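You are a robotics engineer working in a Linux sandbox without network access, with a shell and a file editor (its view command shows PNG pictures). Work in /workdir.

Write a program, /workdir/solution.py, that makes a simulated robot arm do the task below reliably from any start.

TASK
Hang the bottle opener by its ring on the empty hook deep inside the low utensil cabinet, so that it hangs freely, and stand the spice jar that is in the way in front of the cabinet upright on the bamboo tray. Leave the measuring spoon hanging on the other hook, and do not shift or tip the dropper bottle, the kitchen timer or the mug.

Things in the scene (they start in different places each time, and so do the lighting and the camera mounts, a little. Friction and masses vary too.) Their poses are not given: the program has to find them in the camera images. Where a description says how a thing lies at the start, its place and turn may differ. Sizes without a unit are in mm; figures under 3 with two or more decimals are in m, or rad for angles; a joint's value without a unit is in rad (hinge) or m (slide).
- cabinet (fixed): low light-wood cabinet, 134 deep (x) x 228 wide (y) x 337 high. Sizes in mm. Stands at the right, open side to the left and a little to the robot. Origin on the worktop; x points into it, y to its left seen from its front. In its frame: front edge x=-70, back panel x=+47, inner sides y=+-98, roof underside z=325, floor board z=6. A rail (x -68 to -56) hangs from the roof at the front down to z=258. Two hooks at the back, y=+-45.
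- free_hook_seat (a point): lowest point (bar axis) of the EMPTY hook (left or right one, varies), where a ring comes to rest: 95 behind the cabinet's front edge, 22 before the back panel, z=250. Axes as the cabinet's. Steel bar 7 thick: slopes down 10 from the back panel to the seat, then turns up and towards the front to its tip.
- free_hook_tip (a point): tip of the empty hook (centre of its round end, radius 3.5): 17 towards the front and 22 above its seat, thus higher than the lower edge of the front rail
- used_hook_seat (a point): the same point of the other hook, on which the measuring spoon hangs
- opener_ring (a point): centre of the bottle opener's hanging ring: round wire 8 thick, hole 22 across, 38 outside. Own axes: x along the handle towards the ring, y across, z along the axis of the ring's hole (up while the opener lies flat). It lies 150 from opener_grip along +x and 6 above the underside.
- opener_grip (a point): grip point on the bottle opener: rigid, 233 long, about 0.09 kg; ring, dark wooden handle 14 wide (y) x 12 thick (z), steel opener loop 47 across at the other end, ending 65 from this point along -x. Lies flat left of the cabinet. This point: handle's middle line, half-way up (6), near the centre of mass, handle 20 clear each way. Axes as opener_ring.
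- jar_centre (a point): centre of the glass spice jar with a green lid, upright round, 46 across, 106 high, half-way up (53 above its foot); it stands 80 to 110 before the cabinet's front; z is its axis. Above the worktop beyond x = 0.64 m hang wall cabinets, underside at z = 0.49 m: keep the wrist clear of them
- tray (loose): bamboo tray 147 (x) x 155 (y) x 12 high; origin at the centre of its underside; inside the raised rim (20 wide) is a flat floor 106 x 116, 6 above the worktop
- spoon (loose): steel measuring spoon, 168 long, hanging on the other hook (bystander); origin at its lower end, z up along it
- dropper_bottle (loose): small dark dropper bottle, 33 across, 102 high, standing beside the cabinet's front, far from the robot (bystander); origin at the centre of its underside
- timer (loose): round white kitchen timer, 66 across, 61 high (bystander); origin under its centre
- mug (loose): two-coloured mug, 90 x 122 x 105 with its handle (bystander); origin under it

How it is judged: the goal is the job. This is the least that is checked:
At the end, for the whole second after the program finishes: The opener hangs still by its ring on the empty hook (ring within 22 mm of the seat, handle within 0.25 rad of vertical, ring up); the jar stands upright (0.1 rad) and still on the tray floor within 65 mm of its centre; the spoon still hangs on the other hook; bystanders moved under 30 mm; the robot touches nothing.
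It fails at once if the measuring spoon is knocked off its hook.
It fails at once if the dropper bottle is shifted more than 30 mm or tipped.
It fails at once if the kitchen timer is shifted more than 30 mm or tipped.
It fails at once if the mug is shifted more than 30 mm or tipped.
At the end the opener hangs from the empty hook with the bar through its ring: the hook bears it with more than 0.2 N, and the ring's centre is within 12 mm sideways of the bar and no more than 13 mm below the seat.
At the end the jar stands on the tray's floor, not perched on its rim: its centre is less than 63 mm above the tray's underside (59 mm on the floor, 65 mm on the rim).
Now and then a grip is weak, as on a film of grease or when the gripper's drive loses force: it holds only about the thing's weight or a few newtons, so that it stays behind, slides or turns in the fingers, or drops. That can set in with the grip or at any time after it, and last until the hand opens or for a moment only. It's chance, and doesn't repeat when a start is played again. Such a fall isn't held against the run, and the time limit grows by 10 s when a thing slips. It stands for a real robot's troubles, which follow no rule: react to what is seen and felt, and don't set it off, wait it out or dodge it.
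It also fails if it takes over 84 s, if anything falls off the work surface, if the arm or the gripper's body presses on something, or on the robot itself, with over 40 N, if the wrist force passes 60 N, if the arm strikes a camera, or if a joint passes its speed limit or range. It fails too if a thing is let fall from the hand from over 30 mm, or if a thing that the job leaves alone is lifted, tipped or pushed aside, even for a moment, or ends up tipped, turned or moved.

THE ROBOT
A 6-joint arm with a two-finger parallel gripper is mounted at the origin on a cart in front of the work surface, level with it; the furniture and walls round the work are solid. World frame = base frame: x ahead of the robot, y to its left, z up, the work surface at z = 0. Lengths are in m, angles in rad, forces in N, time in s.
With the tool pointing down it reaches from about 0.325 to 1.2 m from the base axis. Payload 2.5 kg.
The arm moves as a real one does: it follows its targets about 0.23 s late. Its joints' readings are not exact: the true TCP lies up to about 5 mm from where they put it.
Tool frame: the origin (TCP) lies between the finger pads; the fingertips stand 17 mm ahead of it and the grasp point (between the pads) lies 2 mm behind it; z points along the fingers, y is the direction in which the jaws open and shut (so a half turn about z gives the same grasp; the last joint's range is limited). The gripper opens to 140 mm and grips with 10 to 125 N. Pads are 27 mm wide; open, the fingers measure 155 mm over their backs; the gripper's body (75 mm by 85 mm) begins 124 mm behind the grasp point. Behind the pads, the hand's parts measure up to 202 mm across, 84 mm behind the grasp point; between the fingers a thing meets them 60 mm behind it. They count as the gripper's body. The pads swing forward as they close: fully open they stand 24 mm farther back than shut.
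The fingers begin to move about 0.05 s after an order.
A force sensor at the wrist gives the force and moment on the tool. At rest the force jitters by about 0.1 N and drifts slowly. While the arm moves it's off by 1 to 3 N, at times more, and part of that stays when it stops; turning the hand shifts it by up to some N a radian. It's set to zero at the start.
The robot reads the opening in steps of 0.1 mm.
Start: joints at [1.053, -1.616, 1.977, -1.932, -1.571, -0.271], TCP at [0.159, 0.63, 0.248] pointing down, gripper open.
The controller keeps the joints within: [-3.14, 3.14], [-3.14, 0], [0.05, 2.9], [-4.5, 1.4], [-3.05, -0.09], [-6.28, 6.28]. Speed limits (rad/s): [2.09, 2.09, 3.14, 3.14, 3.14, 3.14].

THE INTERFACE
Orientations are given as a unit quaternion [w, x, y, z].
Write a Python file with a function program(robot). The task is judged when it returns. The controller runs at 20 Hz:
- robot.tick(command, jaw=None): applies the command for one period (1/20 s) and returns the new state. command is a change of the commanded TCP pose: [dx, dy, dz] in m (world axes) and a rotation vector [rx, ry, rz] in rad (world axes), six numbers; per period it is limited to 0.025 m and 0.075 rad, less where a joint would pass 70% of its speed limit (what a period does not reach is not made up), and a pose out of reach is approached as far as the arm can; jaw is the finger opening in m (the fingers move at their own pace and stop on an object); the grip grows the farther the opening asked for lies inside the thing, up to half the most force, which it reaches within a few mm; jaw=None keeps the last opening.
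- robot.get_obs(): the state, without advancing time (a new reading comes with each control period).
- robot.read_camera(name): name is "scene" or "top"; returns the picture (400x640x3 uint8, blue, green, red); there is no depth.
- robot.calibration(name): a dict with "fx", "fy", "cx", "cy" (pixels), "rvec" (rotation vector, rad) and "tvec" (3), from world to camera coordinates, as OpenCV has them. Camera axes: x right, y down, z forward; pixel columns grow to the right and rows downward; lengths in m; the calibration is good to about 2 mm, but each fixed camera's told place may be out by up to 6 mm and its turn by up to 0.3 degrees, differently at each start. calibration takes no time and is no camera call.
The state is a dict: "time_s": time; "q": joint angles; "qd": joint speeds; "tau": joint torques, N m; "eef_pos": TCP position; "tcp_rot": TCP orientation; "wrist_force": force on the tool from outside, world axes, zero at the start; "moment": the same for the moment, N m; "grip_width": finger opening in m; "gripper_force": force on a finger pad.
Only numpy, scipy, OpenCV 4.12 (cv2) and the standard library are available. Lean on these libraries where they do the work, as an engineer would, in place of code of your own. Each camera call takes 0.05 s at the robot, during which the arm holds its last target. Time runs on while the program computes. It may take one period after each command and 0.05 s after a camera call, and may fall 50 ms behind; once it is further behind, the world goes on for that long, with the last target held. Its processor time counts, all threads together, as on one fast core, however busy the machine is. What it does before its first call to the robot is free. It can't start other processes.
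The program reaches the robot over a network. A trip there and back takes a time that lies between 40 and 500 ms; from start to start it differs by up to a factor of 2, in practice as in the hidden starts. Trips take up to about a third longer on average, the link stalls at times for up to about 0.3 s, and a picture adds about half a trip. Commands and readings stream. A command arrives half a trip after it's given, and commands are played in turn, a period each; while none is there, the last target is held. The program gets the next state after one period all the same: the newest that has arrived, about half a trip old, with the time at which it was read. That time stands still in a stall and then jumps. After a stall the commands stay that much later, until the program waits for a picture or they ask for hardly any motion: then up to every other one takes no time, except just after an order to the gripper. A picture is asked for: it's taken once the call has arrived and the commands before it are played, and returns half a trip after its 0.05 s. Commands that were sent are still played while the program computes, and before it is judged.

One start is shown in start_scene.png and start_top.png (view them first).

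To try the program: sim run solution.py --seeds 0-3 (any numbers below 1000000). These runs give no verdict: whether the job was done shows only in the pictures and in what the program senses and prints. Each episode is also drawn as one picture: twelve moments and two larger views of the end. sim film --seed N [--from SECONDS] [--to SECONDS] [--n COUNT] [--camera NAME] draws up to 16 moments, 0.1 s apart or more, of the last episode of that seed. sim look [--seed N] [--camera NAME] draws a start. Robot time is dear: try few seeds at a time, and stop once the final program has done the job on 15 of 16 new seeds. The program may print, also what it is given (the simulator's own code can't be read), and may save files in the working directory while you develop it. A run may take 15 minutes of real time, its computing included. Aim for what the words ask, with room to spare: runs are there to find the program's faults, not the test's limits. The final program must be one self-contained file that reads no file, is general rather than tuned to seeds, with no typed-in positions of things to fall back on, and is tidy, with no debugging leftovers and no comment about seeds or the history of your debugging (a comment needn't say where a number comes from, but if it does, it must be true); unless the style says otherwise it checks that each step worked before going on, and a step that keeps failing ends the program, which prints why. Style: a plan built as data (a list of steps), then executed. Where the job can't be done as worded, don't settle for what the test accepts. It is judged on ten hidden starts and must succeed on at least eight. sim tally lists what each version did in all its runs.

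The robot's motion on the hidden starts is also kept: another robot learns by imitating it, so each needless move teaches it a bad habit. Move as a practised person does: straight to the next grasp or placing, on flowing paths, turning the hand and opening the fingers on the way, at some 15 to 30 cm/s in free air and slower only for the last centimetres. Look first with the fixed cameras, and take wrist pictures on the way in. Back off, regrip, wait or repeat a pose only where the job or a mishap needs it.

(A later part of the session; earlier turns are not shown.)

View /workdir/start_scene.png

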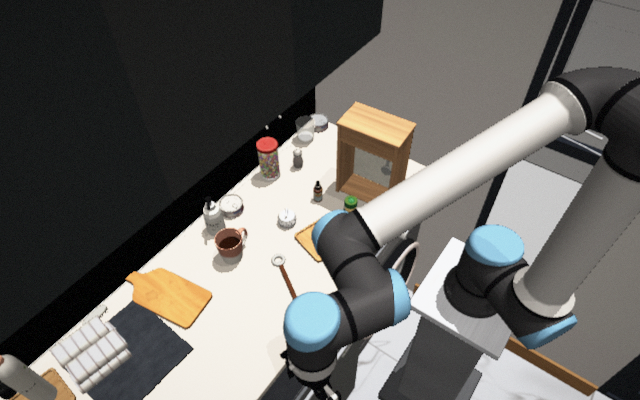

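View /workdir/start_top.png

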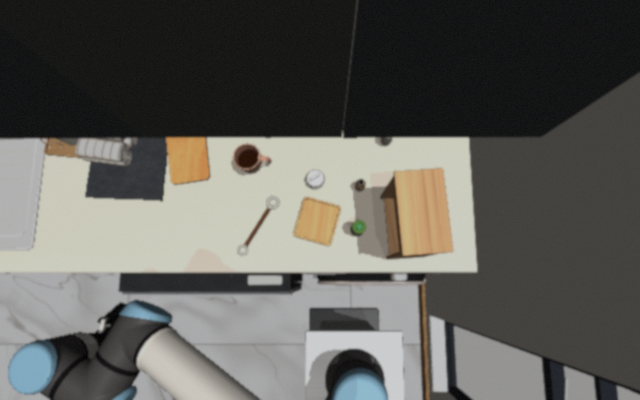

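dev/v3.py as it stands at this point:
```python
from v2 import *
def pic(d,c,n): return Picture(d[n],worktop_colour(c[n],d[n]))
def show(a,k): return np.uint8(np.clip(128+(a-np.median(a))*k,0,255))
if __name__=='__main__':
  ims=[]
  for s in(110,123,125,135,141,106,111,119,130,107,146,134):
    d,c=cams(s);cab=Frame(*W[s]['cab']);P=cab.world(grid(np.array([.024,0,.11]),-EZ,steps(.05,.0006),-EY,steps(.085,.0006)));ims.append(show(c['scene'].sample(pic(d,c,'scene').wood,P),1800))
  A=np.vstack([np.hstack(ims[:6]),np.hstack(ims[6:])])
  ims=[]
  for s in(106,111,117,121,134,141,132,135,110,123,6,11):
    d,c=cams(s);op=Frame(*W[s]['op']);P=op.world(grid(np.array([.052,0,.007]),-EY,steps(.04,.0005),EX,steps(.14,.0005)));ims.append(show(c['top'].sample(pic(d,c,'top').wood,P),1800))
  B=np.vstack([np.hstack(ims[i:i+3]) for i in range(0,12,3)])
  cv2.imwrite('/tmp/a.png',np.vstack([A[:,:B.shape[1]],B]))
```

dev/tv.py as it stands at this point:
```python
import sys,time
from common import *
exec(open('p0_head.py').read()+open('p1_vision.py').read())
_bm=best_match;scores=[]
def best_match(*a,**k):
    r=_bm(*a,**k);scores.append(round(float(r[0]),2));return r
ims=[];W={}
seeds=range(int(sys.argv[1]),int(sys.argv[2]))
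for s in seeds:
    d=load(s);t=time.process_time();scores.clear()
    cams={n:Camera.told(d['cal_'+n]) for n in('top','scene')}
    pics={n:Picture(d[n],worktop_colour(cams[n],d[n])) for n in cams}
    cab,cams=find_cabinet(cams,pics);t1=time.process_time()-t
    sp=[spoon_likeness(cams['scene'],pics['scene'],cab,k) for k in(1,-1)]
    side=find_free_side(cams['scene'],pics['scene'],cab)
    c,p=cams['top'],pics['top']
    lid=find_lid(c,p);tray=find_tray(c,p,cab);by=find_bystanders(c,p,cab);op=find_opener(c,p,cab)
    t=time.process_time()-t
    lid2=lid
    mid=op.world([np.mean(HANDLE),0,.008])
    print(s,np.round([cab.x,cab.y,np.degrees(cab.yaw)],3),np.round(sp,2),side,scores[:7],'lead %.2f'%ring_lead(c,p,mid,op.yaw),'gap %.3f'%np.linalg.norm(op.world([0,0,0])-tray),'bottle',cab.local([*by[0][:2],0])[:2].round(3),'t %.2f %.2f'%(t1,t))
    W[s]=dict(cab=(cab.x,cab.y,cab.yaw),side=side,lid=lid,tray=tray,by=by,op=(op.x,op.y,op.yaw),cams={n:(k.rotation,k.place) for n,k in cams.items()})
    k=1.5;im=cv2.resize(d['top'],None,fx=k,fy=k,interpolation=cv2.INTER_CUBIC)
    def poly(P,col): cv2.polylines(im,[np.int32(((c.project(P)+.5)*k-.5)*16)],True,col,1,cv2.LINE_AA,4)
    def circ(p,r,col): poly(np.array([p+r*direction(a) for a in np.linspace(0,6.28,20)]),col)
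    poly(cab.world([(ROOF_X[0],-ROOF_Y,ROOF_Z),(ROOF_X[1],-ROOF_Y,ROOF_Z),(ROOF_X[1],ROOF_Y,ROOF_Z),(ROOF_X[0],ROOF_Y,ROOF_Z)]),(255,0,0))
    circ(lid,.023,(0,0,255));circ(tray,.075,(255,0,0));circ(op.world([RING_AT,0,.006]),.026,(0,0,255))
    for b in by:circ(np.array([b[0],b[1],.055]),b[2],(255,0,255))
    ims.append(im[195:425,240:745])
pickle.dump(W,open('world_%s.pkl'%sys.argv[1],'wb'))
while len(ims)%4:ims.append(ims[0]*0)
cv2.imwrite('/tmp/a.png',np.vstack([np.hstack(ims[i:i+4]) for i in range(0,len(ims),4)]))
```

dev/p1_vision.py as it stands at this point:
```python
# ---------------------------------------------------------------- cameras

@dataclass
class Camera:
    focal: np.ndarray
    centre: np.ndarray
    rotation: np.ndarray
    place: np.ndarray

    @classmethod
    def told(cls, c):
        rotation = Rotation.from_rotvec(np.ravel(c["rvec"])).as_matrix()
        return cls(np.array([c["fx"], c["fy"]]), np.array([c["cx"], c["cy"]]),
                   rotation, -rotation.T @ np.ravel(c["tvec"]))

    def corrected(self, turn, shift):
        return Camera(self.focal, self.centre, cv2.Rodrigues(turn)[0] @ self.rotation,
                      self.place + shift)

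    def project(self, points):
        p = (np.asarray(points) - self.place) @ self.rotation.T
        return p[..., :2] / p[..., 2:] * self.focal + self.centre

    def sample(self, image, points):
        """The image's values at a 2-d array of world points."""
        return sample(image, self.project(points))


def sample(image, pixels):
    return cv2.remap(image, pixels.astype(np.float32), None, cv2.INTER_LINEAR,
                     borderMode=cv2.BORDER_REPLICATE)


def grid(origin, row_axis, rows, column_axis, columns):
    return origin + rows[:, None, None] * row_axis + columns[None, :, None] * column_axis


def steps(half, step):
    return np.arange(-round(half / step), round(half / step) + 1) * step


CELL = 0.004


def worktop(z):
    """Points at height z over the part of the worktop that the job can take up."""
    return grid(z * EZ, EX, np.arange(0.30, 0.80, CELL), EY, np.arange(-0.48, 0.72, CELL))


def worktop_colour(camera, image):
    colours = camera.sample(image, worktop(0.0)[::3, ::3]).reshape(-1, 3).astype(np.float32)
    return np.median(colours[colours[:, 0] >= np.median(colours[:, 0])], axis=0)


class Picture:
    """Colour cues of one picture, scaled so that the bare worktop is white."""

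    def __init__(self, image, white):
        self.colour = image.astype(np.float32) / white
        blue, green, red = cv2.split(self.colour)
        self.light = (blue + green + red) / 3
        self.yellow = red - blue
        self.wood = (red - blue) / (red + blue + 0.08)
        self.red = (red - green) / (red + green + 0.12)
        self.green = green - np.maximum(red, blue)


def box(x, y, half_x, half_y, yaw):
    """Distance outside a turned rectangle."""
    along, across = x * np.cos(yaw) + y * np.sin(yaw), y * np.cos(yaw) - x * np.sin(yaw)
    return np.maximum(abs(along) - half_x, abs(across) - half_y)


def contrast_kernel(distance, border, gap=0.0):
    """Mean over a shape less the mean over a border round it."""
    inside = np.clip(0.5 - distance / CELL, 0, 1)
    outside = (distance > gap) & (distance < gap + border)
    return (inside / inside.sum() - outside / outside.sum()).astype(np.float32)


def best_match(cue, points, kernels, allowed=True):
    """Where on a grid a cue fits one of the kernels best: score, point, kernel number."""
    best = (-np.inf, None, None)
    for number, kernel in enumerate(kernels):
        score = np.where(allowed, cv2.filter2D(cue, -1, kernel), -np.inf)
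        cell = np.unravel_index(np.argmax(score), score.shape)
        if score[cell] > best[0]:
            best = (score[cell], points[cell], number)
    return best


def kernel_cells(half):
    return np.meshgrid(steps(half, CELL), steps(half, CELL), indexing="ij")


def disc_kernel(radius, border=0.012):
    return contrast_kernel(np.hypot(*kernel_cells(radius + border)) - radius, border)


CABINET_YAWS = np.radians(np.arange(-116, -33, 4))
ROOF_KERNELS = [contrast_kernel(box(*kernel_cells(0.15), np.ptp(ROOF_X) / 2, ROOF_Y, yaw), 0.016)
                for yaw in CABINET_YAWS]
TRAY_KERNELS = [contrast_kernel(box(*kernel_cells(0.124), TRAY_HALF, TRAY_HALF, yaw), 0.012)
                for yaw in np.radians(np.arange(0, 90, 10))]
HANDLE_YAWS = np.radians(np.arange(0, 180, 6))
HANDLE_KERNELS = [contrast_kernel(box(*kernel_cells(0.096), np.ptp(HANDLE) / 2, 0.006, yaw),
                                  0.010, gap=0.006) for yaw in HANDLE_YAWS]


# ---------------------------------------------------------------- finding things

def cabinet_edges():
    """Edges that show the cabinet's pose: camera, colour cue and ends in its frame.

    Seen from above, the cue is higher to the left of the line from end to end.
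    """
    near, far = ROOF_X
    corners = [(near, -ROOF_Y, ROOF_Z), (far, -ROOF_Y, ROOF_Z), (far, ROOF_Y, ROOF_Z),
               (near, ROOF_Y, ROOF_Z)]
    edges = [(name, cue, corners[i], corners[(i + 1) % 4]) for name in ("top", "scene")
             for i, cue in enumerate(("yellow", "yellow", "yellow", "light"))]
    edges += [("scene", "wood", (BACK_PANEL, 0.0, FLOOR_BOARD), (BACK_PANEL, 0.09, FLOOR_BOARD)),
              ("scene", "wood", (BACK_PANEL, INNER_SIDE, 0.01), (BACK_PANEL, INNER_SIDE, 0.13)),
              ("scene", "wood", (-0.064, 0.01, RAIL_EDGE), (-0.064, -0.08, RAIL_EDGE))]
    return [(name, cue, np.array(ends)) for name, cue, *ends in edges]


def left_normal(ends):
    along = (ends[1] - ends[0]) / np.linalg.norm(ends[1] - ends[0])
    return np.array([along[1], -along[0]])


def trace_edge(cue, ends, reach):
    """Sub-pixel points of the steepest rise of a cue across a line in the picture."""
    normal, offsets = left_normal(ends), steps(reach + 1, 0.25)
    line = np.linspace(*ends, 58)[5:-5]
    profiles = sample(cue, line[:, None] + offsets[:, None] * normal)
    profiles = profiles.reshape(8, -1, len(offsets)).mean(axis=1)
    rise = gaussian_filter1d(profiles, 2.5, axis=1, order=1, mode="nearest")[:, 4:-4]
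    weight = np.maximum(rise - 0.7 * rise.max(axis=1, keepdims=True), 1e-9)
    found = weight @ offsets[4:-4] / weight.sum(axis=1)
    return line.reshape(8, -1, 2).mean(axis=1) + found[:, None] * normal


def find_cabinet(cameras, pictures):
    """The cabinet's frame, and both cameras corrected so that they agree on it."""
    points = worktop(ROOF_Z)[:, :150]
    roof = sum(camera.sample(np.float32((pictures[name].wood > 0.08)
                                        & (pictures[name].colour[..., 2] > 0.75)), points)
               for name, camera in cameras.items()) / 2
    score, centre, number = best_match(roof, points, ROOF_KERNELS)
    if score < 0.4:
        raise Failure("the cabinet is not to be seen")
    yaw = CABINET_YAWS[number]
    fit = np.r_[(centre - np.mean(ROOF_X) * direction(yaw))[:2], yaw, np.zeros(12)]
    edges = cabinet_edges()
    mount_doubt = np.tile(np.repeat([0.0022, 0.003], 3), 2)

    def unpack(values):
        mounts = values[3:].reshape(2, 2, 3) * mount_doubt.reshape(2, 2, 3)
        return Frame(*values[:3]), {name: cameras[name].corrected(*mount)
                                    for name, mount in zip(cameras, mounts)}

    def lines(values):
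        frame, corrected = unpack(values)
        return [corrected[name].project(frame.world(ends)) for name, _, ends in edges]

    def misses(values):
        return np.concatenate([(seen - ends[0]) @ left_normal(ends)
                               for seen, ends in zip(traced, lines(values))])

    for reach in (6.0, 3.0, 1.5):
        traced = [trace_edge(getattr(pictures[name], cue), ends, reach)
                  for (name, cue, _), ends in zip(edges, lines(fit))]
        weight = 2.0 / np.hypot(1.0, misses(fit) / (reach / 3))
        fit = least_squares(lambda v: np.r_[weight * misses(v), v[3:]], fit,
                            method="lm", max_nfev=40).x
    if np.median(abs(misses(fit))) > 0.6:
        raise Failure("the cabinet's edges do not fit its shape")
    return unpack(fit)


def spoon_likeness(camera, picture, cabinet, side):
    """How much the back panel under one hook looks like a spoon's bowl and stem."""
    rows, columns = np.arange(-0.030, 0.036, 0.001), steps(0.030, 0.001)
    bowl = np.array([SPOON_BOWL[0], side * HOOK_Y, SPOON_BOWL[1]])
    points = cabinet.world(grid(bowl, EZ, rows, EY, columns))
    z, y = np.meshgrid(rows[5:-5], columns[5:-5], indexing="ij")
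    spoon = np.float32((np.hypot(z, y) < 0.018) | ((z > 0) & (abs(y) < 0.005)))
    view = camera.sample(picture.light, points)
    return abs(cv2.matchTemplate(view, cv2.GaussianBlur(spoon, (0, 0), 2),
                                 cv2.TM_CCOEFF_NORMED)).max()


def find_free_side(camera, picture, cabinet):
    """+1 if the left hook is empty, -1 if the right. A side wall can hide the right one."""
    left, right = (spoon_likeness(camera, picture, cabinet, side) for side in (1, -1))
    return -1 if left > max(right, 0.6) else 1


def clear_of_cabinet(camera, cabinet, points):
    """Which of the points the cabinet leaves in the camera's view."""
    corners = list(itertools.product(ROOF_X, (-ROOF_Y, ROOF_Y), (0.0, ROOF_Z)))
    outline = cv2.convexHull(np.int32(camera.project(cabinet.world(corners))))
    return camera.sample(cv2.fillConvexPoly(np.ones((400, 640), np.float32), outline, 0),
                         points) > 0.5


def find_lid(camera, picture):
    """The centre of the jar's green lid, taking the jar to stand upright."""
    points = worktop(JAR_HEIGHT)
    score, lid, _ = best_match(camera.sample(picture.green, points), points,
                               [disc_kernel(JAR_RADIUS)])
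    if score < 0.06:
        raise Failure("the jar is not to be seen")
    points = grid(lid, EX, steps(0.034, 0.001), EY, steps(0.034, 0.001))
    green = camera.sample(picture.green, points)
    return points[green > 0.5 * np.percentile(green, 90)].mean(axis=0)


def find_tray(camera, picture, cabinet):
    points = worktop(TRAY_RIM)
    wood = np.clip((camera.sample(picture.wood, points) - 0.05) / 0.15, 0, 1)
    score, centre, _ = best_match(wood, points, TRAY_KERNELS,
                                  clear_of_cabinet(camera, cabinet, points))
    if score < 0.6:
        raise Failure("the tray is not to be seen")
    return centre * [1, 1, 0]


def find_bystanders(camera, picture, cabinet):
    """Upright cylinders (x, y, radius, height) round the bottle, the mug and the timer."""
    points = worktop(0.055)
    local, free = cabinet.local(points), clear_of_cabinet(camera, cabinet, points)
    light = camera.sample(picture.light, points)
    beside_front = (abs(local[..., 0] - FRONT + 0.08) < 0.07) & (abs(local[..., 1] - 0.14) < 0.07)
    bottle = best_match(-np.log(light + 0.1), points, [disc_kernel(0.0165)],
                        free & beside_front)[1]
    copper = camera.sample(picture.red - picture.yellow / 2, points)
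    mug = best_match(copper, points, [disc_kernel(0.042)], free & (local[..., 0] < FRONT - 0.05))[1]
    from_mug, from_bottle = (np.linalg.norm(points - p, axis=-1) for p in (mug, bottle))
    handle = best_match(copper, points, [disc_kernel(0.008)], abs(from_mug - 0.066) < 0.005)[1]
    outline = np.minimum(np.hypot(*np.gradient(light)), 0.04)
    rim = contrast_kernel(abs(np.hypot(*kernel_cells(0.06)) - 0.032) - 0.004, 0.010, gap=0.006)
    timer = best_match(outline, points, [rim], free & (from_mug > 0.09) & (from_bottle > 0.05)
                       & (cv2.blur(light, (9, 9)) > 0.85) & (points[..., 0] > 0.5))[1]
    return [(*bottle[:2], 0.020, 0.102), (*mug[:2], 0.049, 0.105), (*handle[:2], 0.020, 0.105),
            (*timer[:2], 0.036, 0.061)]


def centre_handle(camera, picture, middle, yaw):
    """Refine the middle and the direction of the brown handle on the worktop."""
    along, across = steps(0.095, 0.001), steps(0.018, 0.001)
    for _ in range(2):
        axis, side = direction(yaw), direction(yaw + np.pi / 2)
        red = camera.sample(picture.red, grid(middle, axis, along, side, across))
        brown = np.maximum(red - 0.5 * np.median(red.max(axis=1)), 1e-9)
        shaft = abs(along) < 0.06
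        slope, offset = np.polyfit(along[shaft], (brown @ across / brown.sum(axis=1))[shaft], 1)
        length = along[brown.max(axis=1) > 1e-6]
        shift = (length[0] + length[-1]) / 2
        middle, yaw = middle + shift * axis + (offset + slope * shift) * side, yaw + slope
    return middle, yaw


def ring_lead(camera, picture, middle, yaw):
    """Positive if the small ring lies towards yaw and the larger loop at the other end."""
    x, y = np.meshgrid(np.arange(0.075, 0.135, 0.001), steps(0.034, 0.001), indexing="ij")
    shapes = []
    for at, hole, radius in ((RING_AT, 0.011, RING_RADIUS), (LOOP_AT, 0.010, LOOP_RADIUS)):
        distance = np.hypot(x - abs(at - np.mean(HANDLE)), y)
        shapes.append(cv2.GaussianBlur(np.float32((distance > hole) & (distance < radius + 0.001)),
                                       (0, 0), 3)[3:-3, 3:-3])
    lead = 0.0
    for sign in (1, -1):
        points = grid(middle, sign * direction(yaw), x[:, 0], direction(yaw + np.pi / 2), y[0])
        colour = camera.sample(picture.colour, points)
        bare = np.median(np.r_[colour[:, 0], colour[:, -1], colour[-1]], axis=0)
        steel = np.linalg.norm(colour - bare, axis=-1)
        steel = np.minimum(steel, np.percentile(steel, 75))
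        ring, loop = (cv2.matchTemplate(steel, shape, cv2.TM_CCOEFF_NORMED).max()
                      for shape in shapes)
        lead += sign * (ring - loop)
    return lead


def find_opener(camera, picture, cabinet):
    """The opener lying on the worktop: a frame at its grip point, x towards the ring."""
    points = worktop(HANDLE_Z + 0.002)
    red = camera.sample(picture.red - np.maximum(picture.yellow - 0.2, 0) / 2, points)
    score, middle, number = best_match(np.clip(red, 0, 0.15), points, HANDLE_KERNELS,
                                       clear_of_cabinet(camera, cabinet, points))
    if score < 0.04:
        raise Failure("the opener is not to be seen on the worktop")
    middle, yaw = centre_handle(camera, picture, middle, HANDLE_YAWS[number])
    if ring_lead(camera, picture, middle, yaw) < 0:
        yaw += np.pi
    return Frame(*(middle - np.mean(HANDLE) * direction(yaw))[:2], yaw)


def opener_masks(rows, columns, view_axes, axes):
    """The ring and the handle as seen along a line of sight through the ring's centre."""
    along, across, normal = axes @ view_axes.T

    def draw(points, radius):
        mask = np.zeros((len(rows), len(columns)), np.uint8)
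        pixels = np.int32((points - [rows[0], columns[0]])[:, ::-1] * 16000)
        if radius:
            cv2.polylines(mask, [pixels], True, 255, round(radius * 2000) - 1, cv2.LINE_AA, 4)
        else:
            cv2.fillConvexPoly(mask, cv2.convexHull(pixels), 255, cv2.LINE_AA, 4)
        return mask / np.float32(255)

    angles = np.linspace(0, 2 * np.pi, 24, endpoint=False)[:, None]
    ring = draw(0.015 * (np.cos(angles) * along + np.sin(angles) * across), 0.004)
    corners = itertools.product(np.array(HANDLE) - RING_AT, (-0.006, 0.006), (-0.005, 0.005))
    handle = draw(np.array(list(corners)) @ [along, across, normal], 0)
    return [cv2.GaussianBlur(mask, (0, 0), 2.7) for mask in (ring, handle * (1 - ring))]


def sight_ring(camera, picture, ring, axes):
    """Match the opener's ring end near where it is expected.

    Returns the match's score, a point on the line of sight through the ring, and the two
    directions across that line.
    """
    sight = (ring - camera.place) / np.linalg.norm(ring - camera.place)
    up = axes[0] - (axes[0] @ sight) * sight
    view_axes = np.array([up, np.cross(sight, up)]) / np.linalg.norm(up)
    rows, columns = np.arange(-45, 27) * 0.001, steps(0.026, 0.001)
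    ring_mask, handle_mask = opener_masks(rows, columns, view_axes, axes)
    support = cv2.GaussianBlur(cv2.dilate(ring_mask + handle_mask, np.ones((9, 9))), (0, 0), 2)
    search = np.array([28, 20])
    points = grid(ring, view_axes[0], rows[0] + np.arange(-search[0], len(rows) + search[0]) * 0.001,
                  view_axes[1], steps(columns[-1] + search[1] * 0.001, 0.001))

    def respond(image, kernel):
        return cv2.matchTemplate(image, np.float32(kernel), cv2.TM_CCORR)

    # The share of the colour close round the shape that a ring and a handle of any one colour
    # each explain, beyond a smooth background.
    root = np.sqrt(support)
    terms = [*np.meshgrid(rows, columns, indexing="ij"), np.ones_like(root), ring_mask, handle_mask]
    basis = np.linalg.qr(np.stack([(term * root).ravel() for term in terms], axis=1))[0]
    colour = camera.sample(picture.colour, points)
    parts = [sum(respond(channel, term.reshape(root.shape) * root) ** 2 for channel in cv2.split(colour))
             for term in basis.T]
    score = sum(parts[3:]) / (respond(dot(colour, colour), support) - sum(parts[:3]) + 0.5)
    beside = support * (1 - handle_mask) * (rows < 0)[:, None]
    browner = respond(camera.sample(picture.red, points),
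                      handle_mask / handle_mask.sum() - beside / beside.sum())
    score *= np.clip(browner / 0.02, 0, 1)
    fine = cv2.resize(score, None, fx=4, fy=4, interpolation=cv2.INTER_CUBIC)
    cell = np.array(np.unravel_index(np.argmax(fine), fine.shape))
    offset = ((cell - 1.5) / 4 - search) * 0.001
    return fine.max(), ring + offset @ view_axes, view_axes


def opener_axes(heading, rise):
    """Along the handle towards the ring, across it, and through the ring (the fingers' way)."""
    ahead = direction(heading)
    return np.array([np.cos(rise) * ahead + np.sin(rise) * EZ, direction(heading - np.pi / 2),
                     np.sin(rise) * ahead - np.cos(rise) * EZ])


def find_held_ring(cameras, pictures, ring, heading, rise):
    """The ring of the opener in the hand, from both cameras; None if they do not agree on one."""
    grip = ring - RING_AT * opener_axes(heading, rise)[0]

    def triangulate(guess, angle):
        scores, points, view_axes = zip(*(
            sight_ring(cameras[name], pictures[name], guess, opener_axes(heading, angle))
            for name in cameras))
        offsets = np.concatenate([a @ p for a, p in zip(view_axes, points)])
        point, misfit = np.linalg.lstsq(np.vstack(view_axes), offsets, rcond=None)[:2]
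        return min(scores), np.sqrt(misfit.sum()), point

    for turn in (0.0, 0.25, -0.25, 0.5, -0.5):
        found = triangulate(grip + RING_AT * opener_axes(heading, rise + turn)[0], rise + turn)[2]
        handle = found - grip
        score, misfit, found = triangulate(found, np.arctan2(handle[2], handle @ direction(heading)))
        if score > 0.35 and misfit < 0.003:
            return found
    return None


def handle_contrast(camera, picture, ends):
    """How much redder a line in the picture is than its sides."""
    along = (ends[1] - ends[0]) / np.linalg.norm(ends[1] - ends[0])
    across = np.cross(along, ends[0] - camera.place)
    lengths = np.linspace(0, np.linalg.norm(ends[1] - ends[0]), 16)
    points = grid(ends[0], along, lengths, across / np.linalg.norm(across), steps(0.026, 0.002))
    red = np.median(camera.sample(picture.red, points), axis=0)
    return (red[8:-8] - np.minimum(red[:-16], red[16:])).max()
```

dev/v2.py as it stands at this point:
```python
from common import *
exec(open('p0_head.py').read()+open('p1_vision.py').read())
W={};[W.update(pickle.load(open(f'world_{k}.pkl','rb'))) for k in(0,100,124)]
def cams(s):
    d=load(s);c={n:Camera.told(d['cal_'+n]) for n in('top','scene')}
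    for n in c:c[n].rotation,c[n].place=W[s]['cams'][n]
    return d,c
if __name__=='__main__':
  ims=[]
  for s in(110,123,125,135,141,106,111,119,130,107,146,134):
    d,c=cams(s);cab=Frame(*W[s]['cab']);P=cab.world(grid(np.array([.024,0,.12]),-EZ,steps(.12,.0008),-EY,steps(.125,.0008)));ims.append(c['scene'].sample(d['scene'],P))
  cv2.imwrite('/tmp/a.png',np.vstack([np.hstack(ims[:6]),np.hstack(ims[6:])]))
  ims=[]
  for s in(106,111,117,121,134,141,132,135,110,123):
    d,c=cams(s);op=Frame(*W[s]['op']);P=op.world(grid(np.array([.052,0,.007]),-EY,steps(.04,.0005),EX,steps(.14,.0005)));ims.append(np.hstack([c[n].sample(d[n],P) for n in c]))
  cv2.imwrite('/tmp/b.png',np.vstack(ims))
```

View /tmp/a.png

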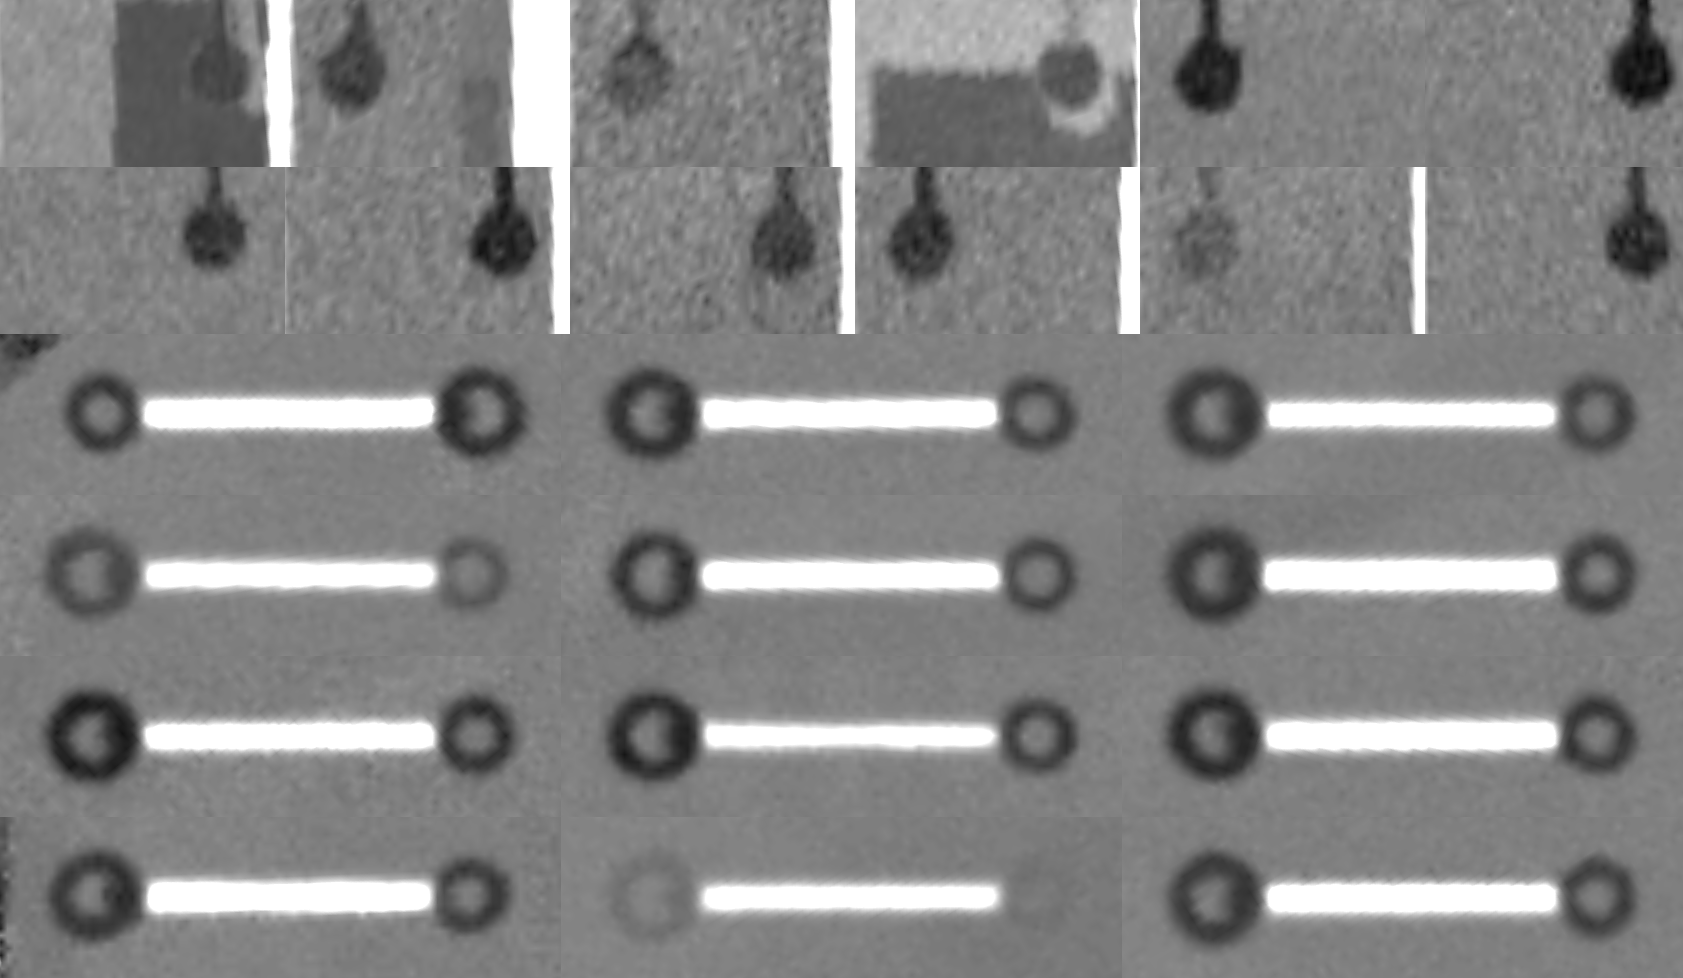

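```bash
cd /workdir/dev; cat > v4.py <<'E'
from v3 import *
rows=[]
for s in(146,133,106,111,125,100,6):
    d,c=cams(s);p=pic(d,c,'top');P=worktop(.055)[::-1,::-1];k=c['top']
    g=lambda a:cv2.cvtColor(a,cv2.COLOR_GRAY2BGR)
    a=[k.sample(d['top'],P),g(show(k.sample(p.wood,P),1800)),g(show(k.sample(p.red,P),900))]
    cab=Frame(*W[s]['cab']);j=cab.world([-.165,0,.106]);Q=grid(j,-EX,steps(.062,.001),-EY,steps(.062,.001))
    a+=[k.sample(d['top'],Q),g(show(k.sample(p.green/(p.light+.05),Q),300)),g(show(k.sample(p.green,Q),600))]
    rows.append(np.hstack([x[:125] for x in a]))
cv2.imwrite('/tmp/a.png',cv2.resize(np.vstack(rows),None,fx=1.55,fy=1.55))
E
python3 v4.py
```

View /tmp/a.png

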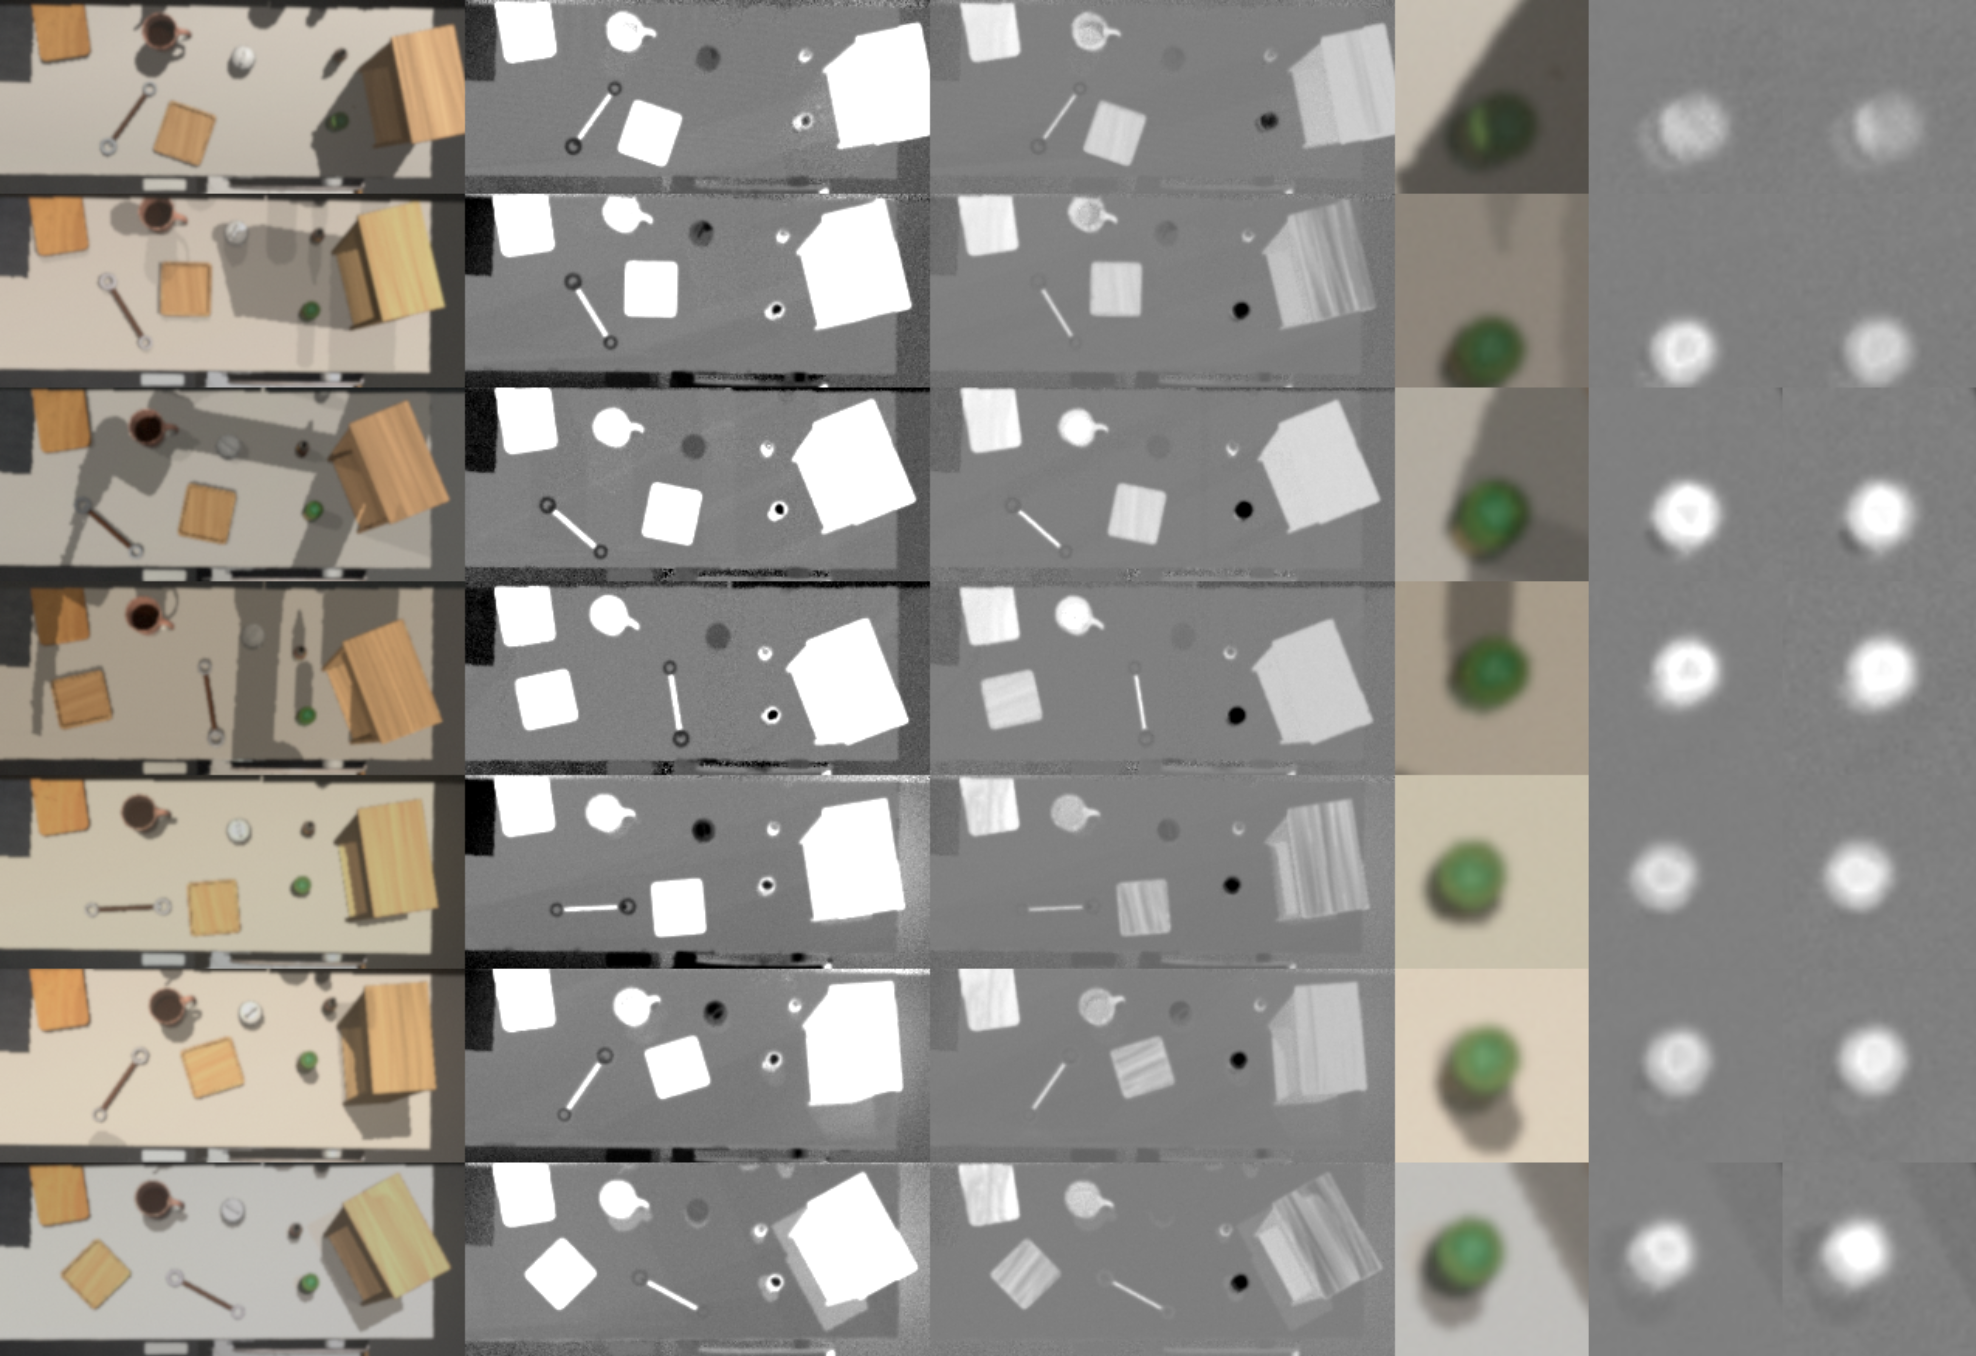

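```bash
cd /workdir/dev; python3 - <<'E'
s=open('p1_vision.py').read()
s=s.replace("self.green = green - np.maximum(red, blue)","self.green = np.maximum(green - np.maximum(red, blue), 0) / (self.light + 0.05)")
s=s.replace('''    """Colour cues of one picture, scaled so that the bare worktop is white."""''','''    """Colour cues of one picture, scaled so that the bare worktop is white.

    wood, red and green are ratios, which shadows hardly change. Steel is below zero in wood.
    """''')
a=s.index("def spoon_likeness");b=s.index("def clear_of_cabinet")
s=s[:a]+'''def bowl_outline(camera, picture, cabinet, side):
    """The step in colour that most of the outline of a spoon's bowl has under one hook.

    Unlike the bowl, the edge of a shadow does not run all round.
    """
    angles = np.radians(np.arange(-150, 151, 20))[:, None]
    spokes = np.sin(angles) * EY - np.cos(angles) * EZ
    places = grid(np.array([SPOON_BOWL[0], side * HOOK_Y, SPOON_BOWL[1]]),
                  EY, steps(0.004, 0.002), EZ, steps(0.004, 0.002)).reshape(-1, 1, 3)
    cues = cv2.GaussianBlur(cv2.merge([np.log(picture.light + 0.02), 3 * picture.wood]), (0, 0), 0.8)
    inside, outside = (camera.sample(cues, cabinet.world(places + radius * spokes))
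                       for radius in (0.012, 0.024))
    step = np.linalg.norm(inside - outside, axis=-1)
    step[np.maximum(inside, outside)[..., 1] > 0.5] = 0  # behind a wooden side wall
    return np.percentile(step, 35, axis=1).max()


def find_free_side(camera, picture, cabinet):
    """+1 if the left hook is empty, -1 if the right. A side wall can hide the right one."""
    left, right = (bowl_outline(camera, picture, cabinet, side) for side in (1, -1))
    return -1 if left > max(right, 0.04) else 1


'''+s[b:]
s=s.replace('''    if score < 0.06:
        raise Failure("the jar''','''    if score < 0.08:
        raise Failure("the jar''')
a=s.index("    copper = camera.sample");b=s.index("    return [(*bottle[:2]")
s=s[:a]+'''    wood = camera.sample(picture.wood, points)
    brown = np.clip(wood - 0.04, 0, 0.06)
    mug = best_match(brown * (light < 0.75), points, [disc_kernel(0.042)], free)[1]
    from_mug = np.linalg.norm(points - mug, axis=-1)
    handle = best_match(brown, points, [disc_kernel(0.008)], abs(from_mug - 0.066) < 0.005)[1]
    timer = best_match(np.clip(-wood, 0, 0.02) * (light > 0.5), points, [disc_kernel(0.031)],
                       free & (points[..., 0] > 0.45))[1]
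'''+s[b:]
a=s.index("        colour = camera.sample(picture.colour, points)\n        bare");b=s.index("    return lead")
s=s[:a]+'''        light, wood = (camera.sample(cue, points) for cue in (picture.light, picture.wood))
        bluer = np.maximum(np.percentile(wood, 80) - wood, 0)
        shaded = abs(light - np.median(light))
        for steel in (bluer, np.minimum(shaded, np.percentile(shaded, 75))):
            ring, loop = (cv2.matchTemplate(steel, shape, cv2.TM_CCOEFF_NORMED).max().clip(0)
                          for shape in shapes)
            lead += sign * (ring ** 4 - loop ** 4)
'''+s[b:]
s=s.replace('''    score, centre, _ = best_match(wood, points, TRAY_KERNELS,
                                  clear_of_cabinet(camera, cabinet, points))''','''    score, centre, number = best_match(wood, points, TRAY_KERNELS,
                                       clear_of_cabinet(camera, cabinet, points))''').replace("return centre * [1, 1, 0]","return Frame(*centre[:2], TRAY_YAWS[number])")
s=s.replace('''TRAY_KERNELS = [contrast_kernel(box(*kernel_cells(0.124), TRAY_HALF, TRAY_HALF, yaw), 0.012)
                for yaw in np.radians(np.arange(0, 90, 10))]''','''TRAY_YAWS = np.radians(np.arange(0, 90, 6))
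TRAY_KERNELS = [contrast_kernel(box(*kernel_cells(0.124), TRAY_HALF, TRAY_HALF, yaw), 0.012)
                for yaw in TRAY_YAWS]''')
open('p1_vision.py','w').write(s)
s=open('tv.py').read()
s=s.replace("spoon_likeness","bowl_outline").replace("tray=find_tray(c,p,cab)","tray=find_tray(c,p,cab).world([0,0,0])").replace("np.round(sp,2)","np.round(sp,3)").replace("scores[:7]","scores[:8]").replace("'bottle',cab.local([*by[0][:2],0])[:2].round(3),'t %.2f %.2f'%(t1,t)","'jar',cab.local(lid)[:2].round(3),'mug',np.round(by[1][:2],2),'timer',np.round(by[3][:2],2)").replace("np.round([cab.x,cab.y,np.degrees(cab.yaw)],3)","round(np.degrees(cab.yaw))").replace("'gap %.3f'%np.linalg.norm(op.world([0,0,0])-tray),","'yaw%d'%np.degrees(wrap(op.yaw-OLD[s]['op'][2])),")
s=s.replace("ims=[];W={}","ims=[];W={};OLD=pickle.load(open('old.pkl','rb'))")
open('tv.py','w').write(s)
import pickle
W={};[W.update(pickle.load(open(f'world_{k}.pkl','rb'))) for k in(0,100,124)];pickle.dump(W,open('old.pkl','wb'))
E
export OMP_NUM_THREADS=1; python3 tv.py 0 12; python3 tv.py 100 124;  python3 tv.py 124 148
```

```text
0 -80 [0.119 0.011] -1 [0.78, 0.28, 0.83, 0.55, 0.04, 0.03, 0.02, 0.08] lead 1.15 yaw0 jar [-0.166 -0.027] mug [0.74 0.32] timer [0.68 0.11]
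1 -65 [0.322 0.006] -1 [0.91, 0.28, 0.81, 0.63, 0.03, 0.04, 0.01, 0.07] lead 1.57 yaw0 jar [-0.171 -0.031] mug [0.72 0.32] timer [0.68 0.09]
2 -79 [0.244 0.012] -1 [0.69, 0.29, 0.83, 0.54, 0.03, 0.03, 0.01, 0.08] lead 1.38 yaw0 jar [-0.162 -0.02 ] mug [0.75 0.34] timer [0.68 0.08]
3 -69 [0.205 0.014] -1 [0.88, 0.29, 0.82, 0.58, 0.04, 0.03, 0.01, 0.09] lead 1.19 yaw0 jar [-0.164 -0.   ] mug [0.73 0.36] timer [0.69 0.1 ]
4 -82 [0.208 0.009] -1 [0.88, 0.27, 0.81, 0.56, 0.04, 0.03, 0.02, 0.09] lead 0.85 yaw0 jar [-0.155 -0.033] mug [0.72 0.28] timer [0.68 0.06]
5 -89 [0.014 0.   ] 1 [0.9, 0.26, 0.81, 0.57, 0.03, 0.03, 0.02, 0.09] lead 0.36 yaw0 jar [-0.166 -0.002] mug [0.72 0.31] timer [0.66 0.07]
6 -61 [0.009 0.221] 1 [0.88, 0.22, 0.81, 0.48, 0.04, 0.03, 0.01, 0.06] lead 0.73 yaw0 jar [-0.176  0.011] mug [0.7  0.32] timer [0.68 0.12]
7 -99 [0.171 0.   ] -1 [0.86, 0.29, 0.82, 0.68, 0.04, 0.03, 0.02, 0.09] lead 1.04 yaw0 jar [-0.159 -0.006] mug [0.72 0.36] timer [0.65 0.1 ]
8 -66 [0.013 0.174] 1 [0.84, 0.24, 0.81, 0.6, 0.03, 0.03, 0.02, 0.11] lead 0.95 yaw0 jar [-0.165 -0.005] mug [0.72 0.36] timer [0.67 0.05]
9 -79 [0.014 0.196] 1 [0.83, 0.29, 0.81, 0.62, 0.04, 0.03, 0.01, 0.09] lead 1.21 yaw0 jar [-0.162 -0.026] mug [0.74 0.3 ] timer [0.7  0.09]
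10 -78 [0.168 0.008] -1 [0.89, 0.23, 0.8, 0.49, 0.04, 0.03, 0.01, 0.06] lead 1.36 yaw0 jar [-0.16  -0.035] mug [0.7  0.28] timer [0.67 0.07]
11 -55 [0.01  0.198] 1 [0.88, 0.29, 0.84, 0.6, 0.03, 0.02, 0.01, 0.1] lead 0.95 yaw0 jar [-0.167  0.006] mug [0.68 0.52] timer [0.69 0.12]
100 -85 [0.016 0.177] 1 [0.79, 0.19, 0.76, 0.43, 0.04, 0.02, 0.02, 0.07] lead 1.35 yaw0 jar [-0.169  0.003] mug [0.8 0.6] timer [0.68 0.07]
101 -71 [0.159 0.01 ] -1 [0.82, 0.28, 0.82, 0.51, 0.04, 0.03, 0.02, 0.09] lead 1.12 yaw0 jar [-0.172 -0.003] mug [0.74 0.31] timer [0.69 0.1 ]
102 -81 [0.251 0.012] -1 [0.75, 0.22, 0.81, 0.45, 0.04, 0.03, 0.01, 0.07] lead 1.36 yaw0 jar [-0.176 -0.008] mug [0.72 0.32] timer [0.64 0.06]
103 -57 [0.015 0.186] 1 [0.8, 0.29, 0.8, 0.6, 0.04, 0.04, 0.02, 0.09] lead 0.82 yaw0 jar [-0.181  0.013] mug [0.75 0.3 ] timer [0.67 0.11]
104 -74 [0.008 0.314] 1 [0.8, 0.28, 0.81, 0.57, 0.03, 0.03, 0.01, 0.09] lead 1.44 yaw0 jar [-0.175  0.003] mug [0.75 0.32] timer [0.66 0.12]
105 -69 [0.294 0.014] -1 [0.73, 0.29, 0.8, 0.63, 0.04, 0.03, 0.01, 0.09] lead 1.00 yaw0 jar [-0.17  -0.008] mug [0.75 0.3 ] timer [0.66 0.14]
106 -68 [0.018 0.216] 1 [0.66, 0.29, 0.82, 0.45, 0.03, 0.03, 0.01, 0.1] lead 0.72 yaw-180 jar [-0.171 -0.018] mug [0.7  0.34] timer [0.64 0.13]
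107 -81 [0.175 0.01 ] -1 [0.84, 0.28, 0.8, 0.61, 0.04, 0.03, 0.02, 0.1] lead 0.95 yaw0 jar [-0.169 -0.04 ] mug [0.71 0.28] timer [0.63 0.13]
108 -88 [0.172 0.01 ] -1 [0.77, 0.29, 0.82, 0.57, 0.04, 0.02, 0.02, 0.1] lead 1.07 yaw0 jar [-0.173 -0.004] mug [0.8 0.6] timer [0.66 0.09]
109 -60 [0.01  0.247] 1 [0.68, 0.29, 0.82, 0.6, 0.03, 0.03, 0.02, 0.08] lead 1.24 yaw0 jar [-0.183 -0.018] mug [0.75 0.27] timer [0.65 0.08]
110 -77 [0.009 0.157] 1 [0.67, 0.28, 0.82, 0.52, 0.04, 0.03, 0.01, 0.1] lead 0.79 yaw0 jar [-0.161 -0.003] mug [0.72 0.33] timer [0.65 0.07]
111 -69 [0.013 0.301] 1 [0.65, 0.29, 0.83, 0.46, 0.04, 0.03, 0.01, 0.08] lead 0.93 yaw0 jar [-0.163  0.003] mug [0.72 0.35] timer [0.66 0.06]
112 -85 [0.011 0.206] 1 [0.76, 0.29, 0.82, 0.54, 0.04, 0.04, 0.02, 0.09] lead 0.90 yaw0 jar [-0.156  0.016] mug [0.74 0.26] timer [0.63 0.13]
113 -64 [0.256 0.012] -1 [0.93, 0.24, 0.79, 0.55, 0.04, 0.03, 0.02, 0.07] lead 1.23 yaw0 jar [-0.156 -0.026] mug [0.75 0.34] timer [0.69 0.12]
114 -71 [0.01  0.189] 1 [0.87, 0.28, 0.82, 0.58, 0.04, 0.03, 0.01, 0.1] lead 0.21 yaw0 jar [-0.177  0.016] mug [0.75 0.33] timer [0.67 0.08]
115 -81 [0.235 0.01 ] -1 [0.86, 0.27, 0.76, 0.6, 0.04, 0.03, 0.02, 0.05] lead 1.29 yaw0 jar [-0.157  0.01 ] mug [0.73 0.32] timer [0.68 0.07]
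116 -53 [0.198 0.011] -1 [0.78, 0.22, 0.8, 0.46, 0.04, 0.03, 0.02, 0.07] lead 0.53 yaw0 jar [-0.163 -0.006] mug [0.72 0.31] timer [0.65 0.11]
117 -63 [0.176 0.006] -1 [0.8, 0.28, 0.82, 0.47, 0.04, 0.04, 0.01, 0.08] lead 1.09 yaw0 jar [-0.17  -0.013] mug [0.75 0.31] timer [0.62 0.06]
118 -77 [0.199 0.013] -1 [0.85, 0.29, 0.82, 0.59, 0.03, 0.03, 0.01, 0.09] lead 1.09 yaw0 jar [-0.164  0.009] mug [0.72 0.37] timer [0.69 0.13]
119 -79 [0.013 0.234] 1 [0.87, 0.29, 0.82, 0.58, 0.04, 0.03, 0.02, 0.09] lead 1.31 yaw0 jar [-0.178 -0.033] mug [0.73 0.36] timer [0.68 0.09]
120 -67 [0.017 0.202] 1 [0.8, 0.27, 0.81, 0.6, 0.04, 0.03, 0.02, 0.1] lead 0.72 yaw0 jar [-0.181 -0.035] mug [0.71 0.26] timer [0.66 0.05]
121 -61 [0.319 0.009] -1 [0.76, 0.21, 0.79, 0.44, 0.04, 0.03, 0.01, 0.07] lead 1.21 yaw0 jar [-0.173 -0.005] mug [0.7  0.27] timer [0.64 0.1 ]
122 -76 [0.013 0.191] 1 [0.84, 0.19, 0.79, 0.42, 0.04, 0.03, 0.02, 0.06] lead 1.26 yaw0 jar [-0.167 -0.041] mug [0.74 0.3 ] timer [0.64 0.14]
123 -91 [0.114 0.008] -1 [0.57, 0.27, 0.81, 0.55, 0.04, 0.03, 0.01, 0.1] lead 0.73 yaw0 jar [-0.171  0.009] mug [0.73 0.32] timer [0.67 0.16]
124 -83 [0.011 0.244] 1 [0.83, 0.28, 0.81, 0.6, 0.04, 0.03, 0.01, 0.08] lead 0.93 yaw0 jar [-0.16  -0.044] mug [0.71 0.35] timer [0.65 0.15]
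125 -81 [0.064 0.016] -1 [0.9, 0.2, 0.74, 0.49, 0.04, 0.03, 0.02, 0.05] lead 1.27 yaw0 jar [-0.179 -0.001] mug [0.7  0.36] timer [0.66 0.1 ]
126 -64 [0.01  0.184] 1 [0.78, 0.3, 0.83, 0.58, 0.04, 0.03, 0.02, 0.1] lead 1.21 yaw0 jar [-0.162 -0.013] mug [0.74 0.32] timer [0.66 0.14]
127 -62 [0.009 0.183] 1 [0.8, 0.24, 0.81, 0.52, 0.04, 0.03, 0.01, 0.07] lead 0.85 yaw0 jar [-0.167 -0.02 ] mug [0.74 0.33] timer [0.67 0.15]
128 -65 [0.01  0.186] 1 [0.89, 0.29, 0.81, 0.56, 0.04, 0.03, 0.02, 0.08] lead 1.33 yaw0 jar [-0.18  -0.023] mug [0.75 0.3 ] timer [0.66 0.12]
129 -73 [0.275 0.011] -1 [0.75, 0.3, 0.83, 0.69, 0.04, 0.03, 0.02, 0.1] lead 1.38 yaw0 jar [-0.174 -0.032] mug [0.75 0.34] timer [0.65 0.12]
130 -76 [0.012 0.088] 1 [0.83, 0.31, 0.82, 0.52, 0.03, 0.03, 0.02, 0.1] lead 1.13 yaw0 jar [-0.172  0.004] mug [0.71 0.31] timer [0.63 0.09]
131 -65 [0.011 0.272] 1 [0.77, 0.28, 0.82, 0.63, 0.04, 0.03, 0.01, 0.09] lead 1.20 yaw0 jar [-0.183 -0.018] mug [0.71 0.33] timer [0.68 0.11]
132 -78 [0.011 0.221] 1 [0.73, 0.29, 0.83, 0.46, 0.04, 0.04, 0.01, 0.08] lead 0.99 yaw0 jar [-0.178  0.017] mug [0.75 0.34] timer [0.66 0.14]
133 -76 [0.177 0.011] -1 [0.87, 0.22, 0.8, 0.49, 0.04, 0.04, 0.01, 0.06] lead 0.89 yaw0 jar [-0.176 -0.038] mug [0.74 0.31] timer [0.7  0.11]
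134 -50 [0.011 0.306] 1 [0.7, 0.17, 0.81, 0.34, 0.04, 0.04, 0.02, 0.1] lead 0.69 yaw0 jar [-0.168 -0.042] mug [0.74 0.34] timer [0.66 0.09]
135 -74 [0.022 0.155] 1 [0.62, 0.24, 0.81, 0.42, 0.04, 0.03, 0.01, 0.05] lead 0.85 yaw0 jar [-0.165 -0.032] mug [0.73 0.36] timer [0.66 0.11]
136 -75 [0.141 0.015] -1 [0.88, 0.18, 0.76, 0.6, 0.04, 0.03, 0.02, 0.08] lead 1.07 yaw0 jar [-0.172 -0.002] mug [0.75 0.34] timer [0.69 0.11]
137 -75 [0.016 0.159] 1 [0.78, 0.28, 0.81, 0.6, 0.03, 0.03, 0.02, 0.1] lead 1.05 yaw0 jar [-0.174  0.016] mug [0.74 0.26] timer [0.67 0.08]
138 -50 [0.292 0.011] -1 [0.77, 0.19, 0.8, 0.43, 0.04, 0.03, 0.01, 0.05] lead 1.41 yaw0 jar [-0.159  0.005] mug [0.74 0.33] timer [0.69 0.06]
139 -84 [0.294 0.022] -1 [0.87, 0.26, 0.79, 0.48, 0.04, 0.03, 0.01, 0.07] lead 1.17 yaw0 jar [-0.149 -0.037] mug [0.69 0.28] timer [0.62 0.17]
140 -64 [0.011 0.186] 1 [0.83, 0.28, 0.83, 0.5, 0.04, 0.03, 0.01, 0.1] lead 0.86 yaw0 jar [-0.178 -0.035] mug [0.7  0.28] timer [0.7  0.12]
141 -65 [0.15 0.01] -1 [0.8, 0.27, 0.84, 0.55, 0.04, 0.04, 0.01, 0.1] lead 0.90 yaw0 jar [-0.181  0.015] mug [0.71 0.25] timer [0.52 0.48]
142 -74 [0.014 0.221] 1 [0.86, 0.22, 0.81, 0.51, 0.04, 0.03, 0.02, 0.07] lead 1.24 yaw0 jar [-0.18  -0.034] mug [0.73 0.34] timer [0.64 0.06]
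143 -89 [0.164 0.013] -1 [0.84, 0.22, 0.8, 0.48, 0.04, 0.03, 0.01, 0.06] lead 1.35 yaw0 jar [-0.168 -0.015] mug [0.7  0.37] timer [0.66 0.1 ]
144 -95 [0.224 0.   ] -1 [0.78, 0.2, 0.76, 0.44, 0.04, 0.04, 0.02, 0.08] lead 1.09 yaw0 jar [-0.178 -0.001] mug [0.74 0.3 ] timer [0.64 0.04]
145 -68 [0.172 0.014] -1 [0.76, 0.29, 0.8, 0.63, 0.04, 0.03, 0.02, 0.09] lead 1.21 yaw0 jar [-0.177 -0.004] mug [0.72 0.3 ] timer [0.67 0.16]
146 -78 [0.13  0.012] -1 [0.9, 0.14, 0.8, 0.57, 0.03, 0.03, 0.02, 0.06] lead 0.93 yaw0 jar [-0.165 -0.021] mug [0.71 0.3 ] timer [0.65 0.09]
147 -67 [0.013 0.284] 1 [0.83, 0.29, 0.81, 0.51, 0.03, 0.04, 0.01, 0.08] lead 1.32 yaw0 jar [-0.154 -0.041] mug [0.72 0.3 ] timer [0.62 0.12]
```

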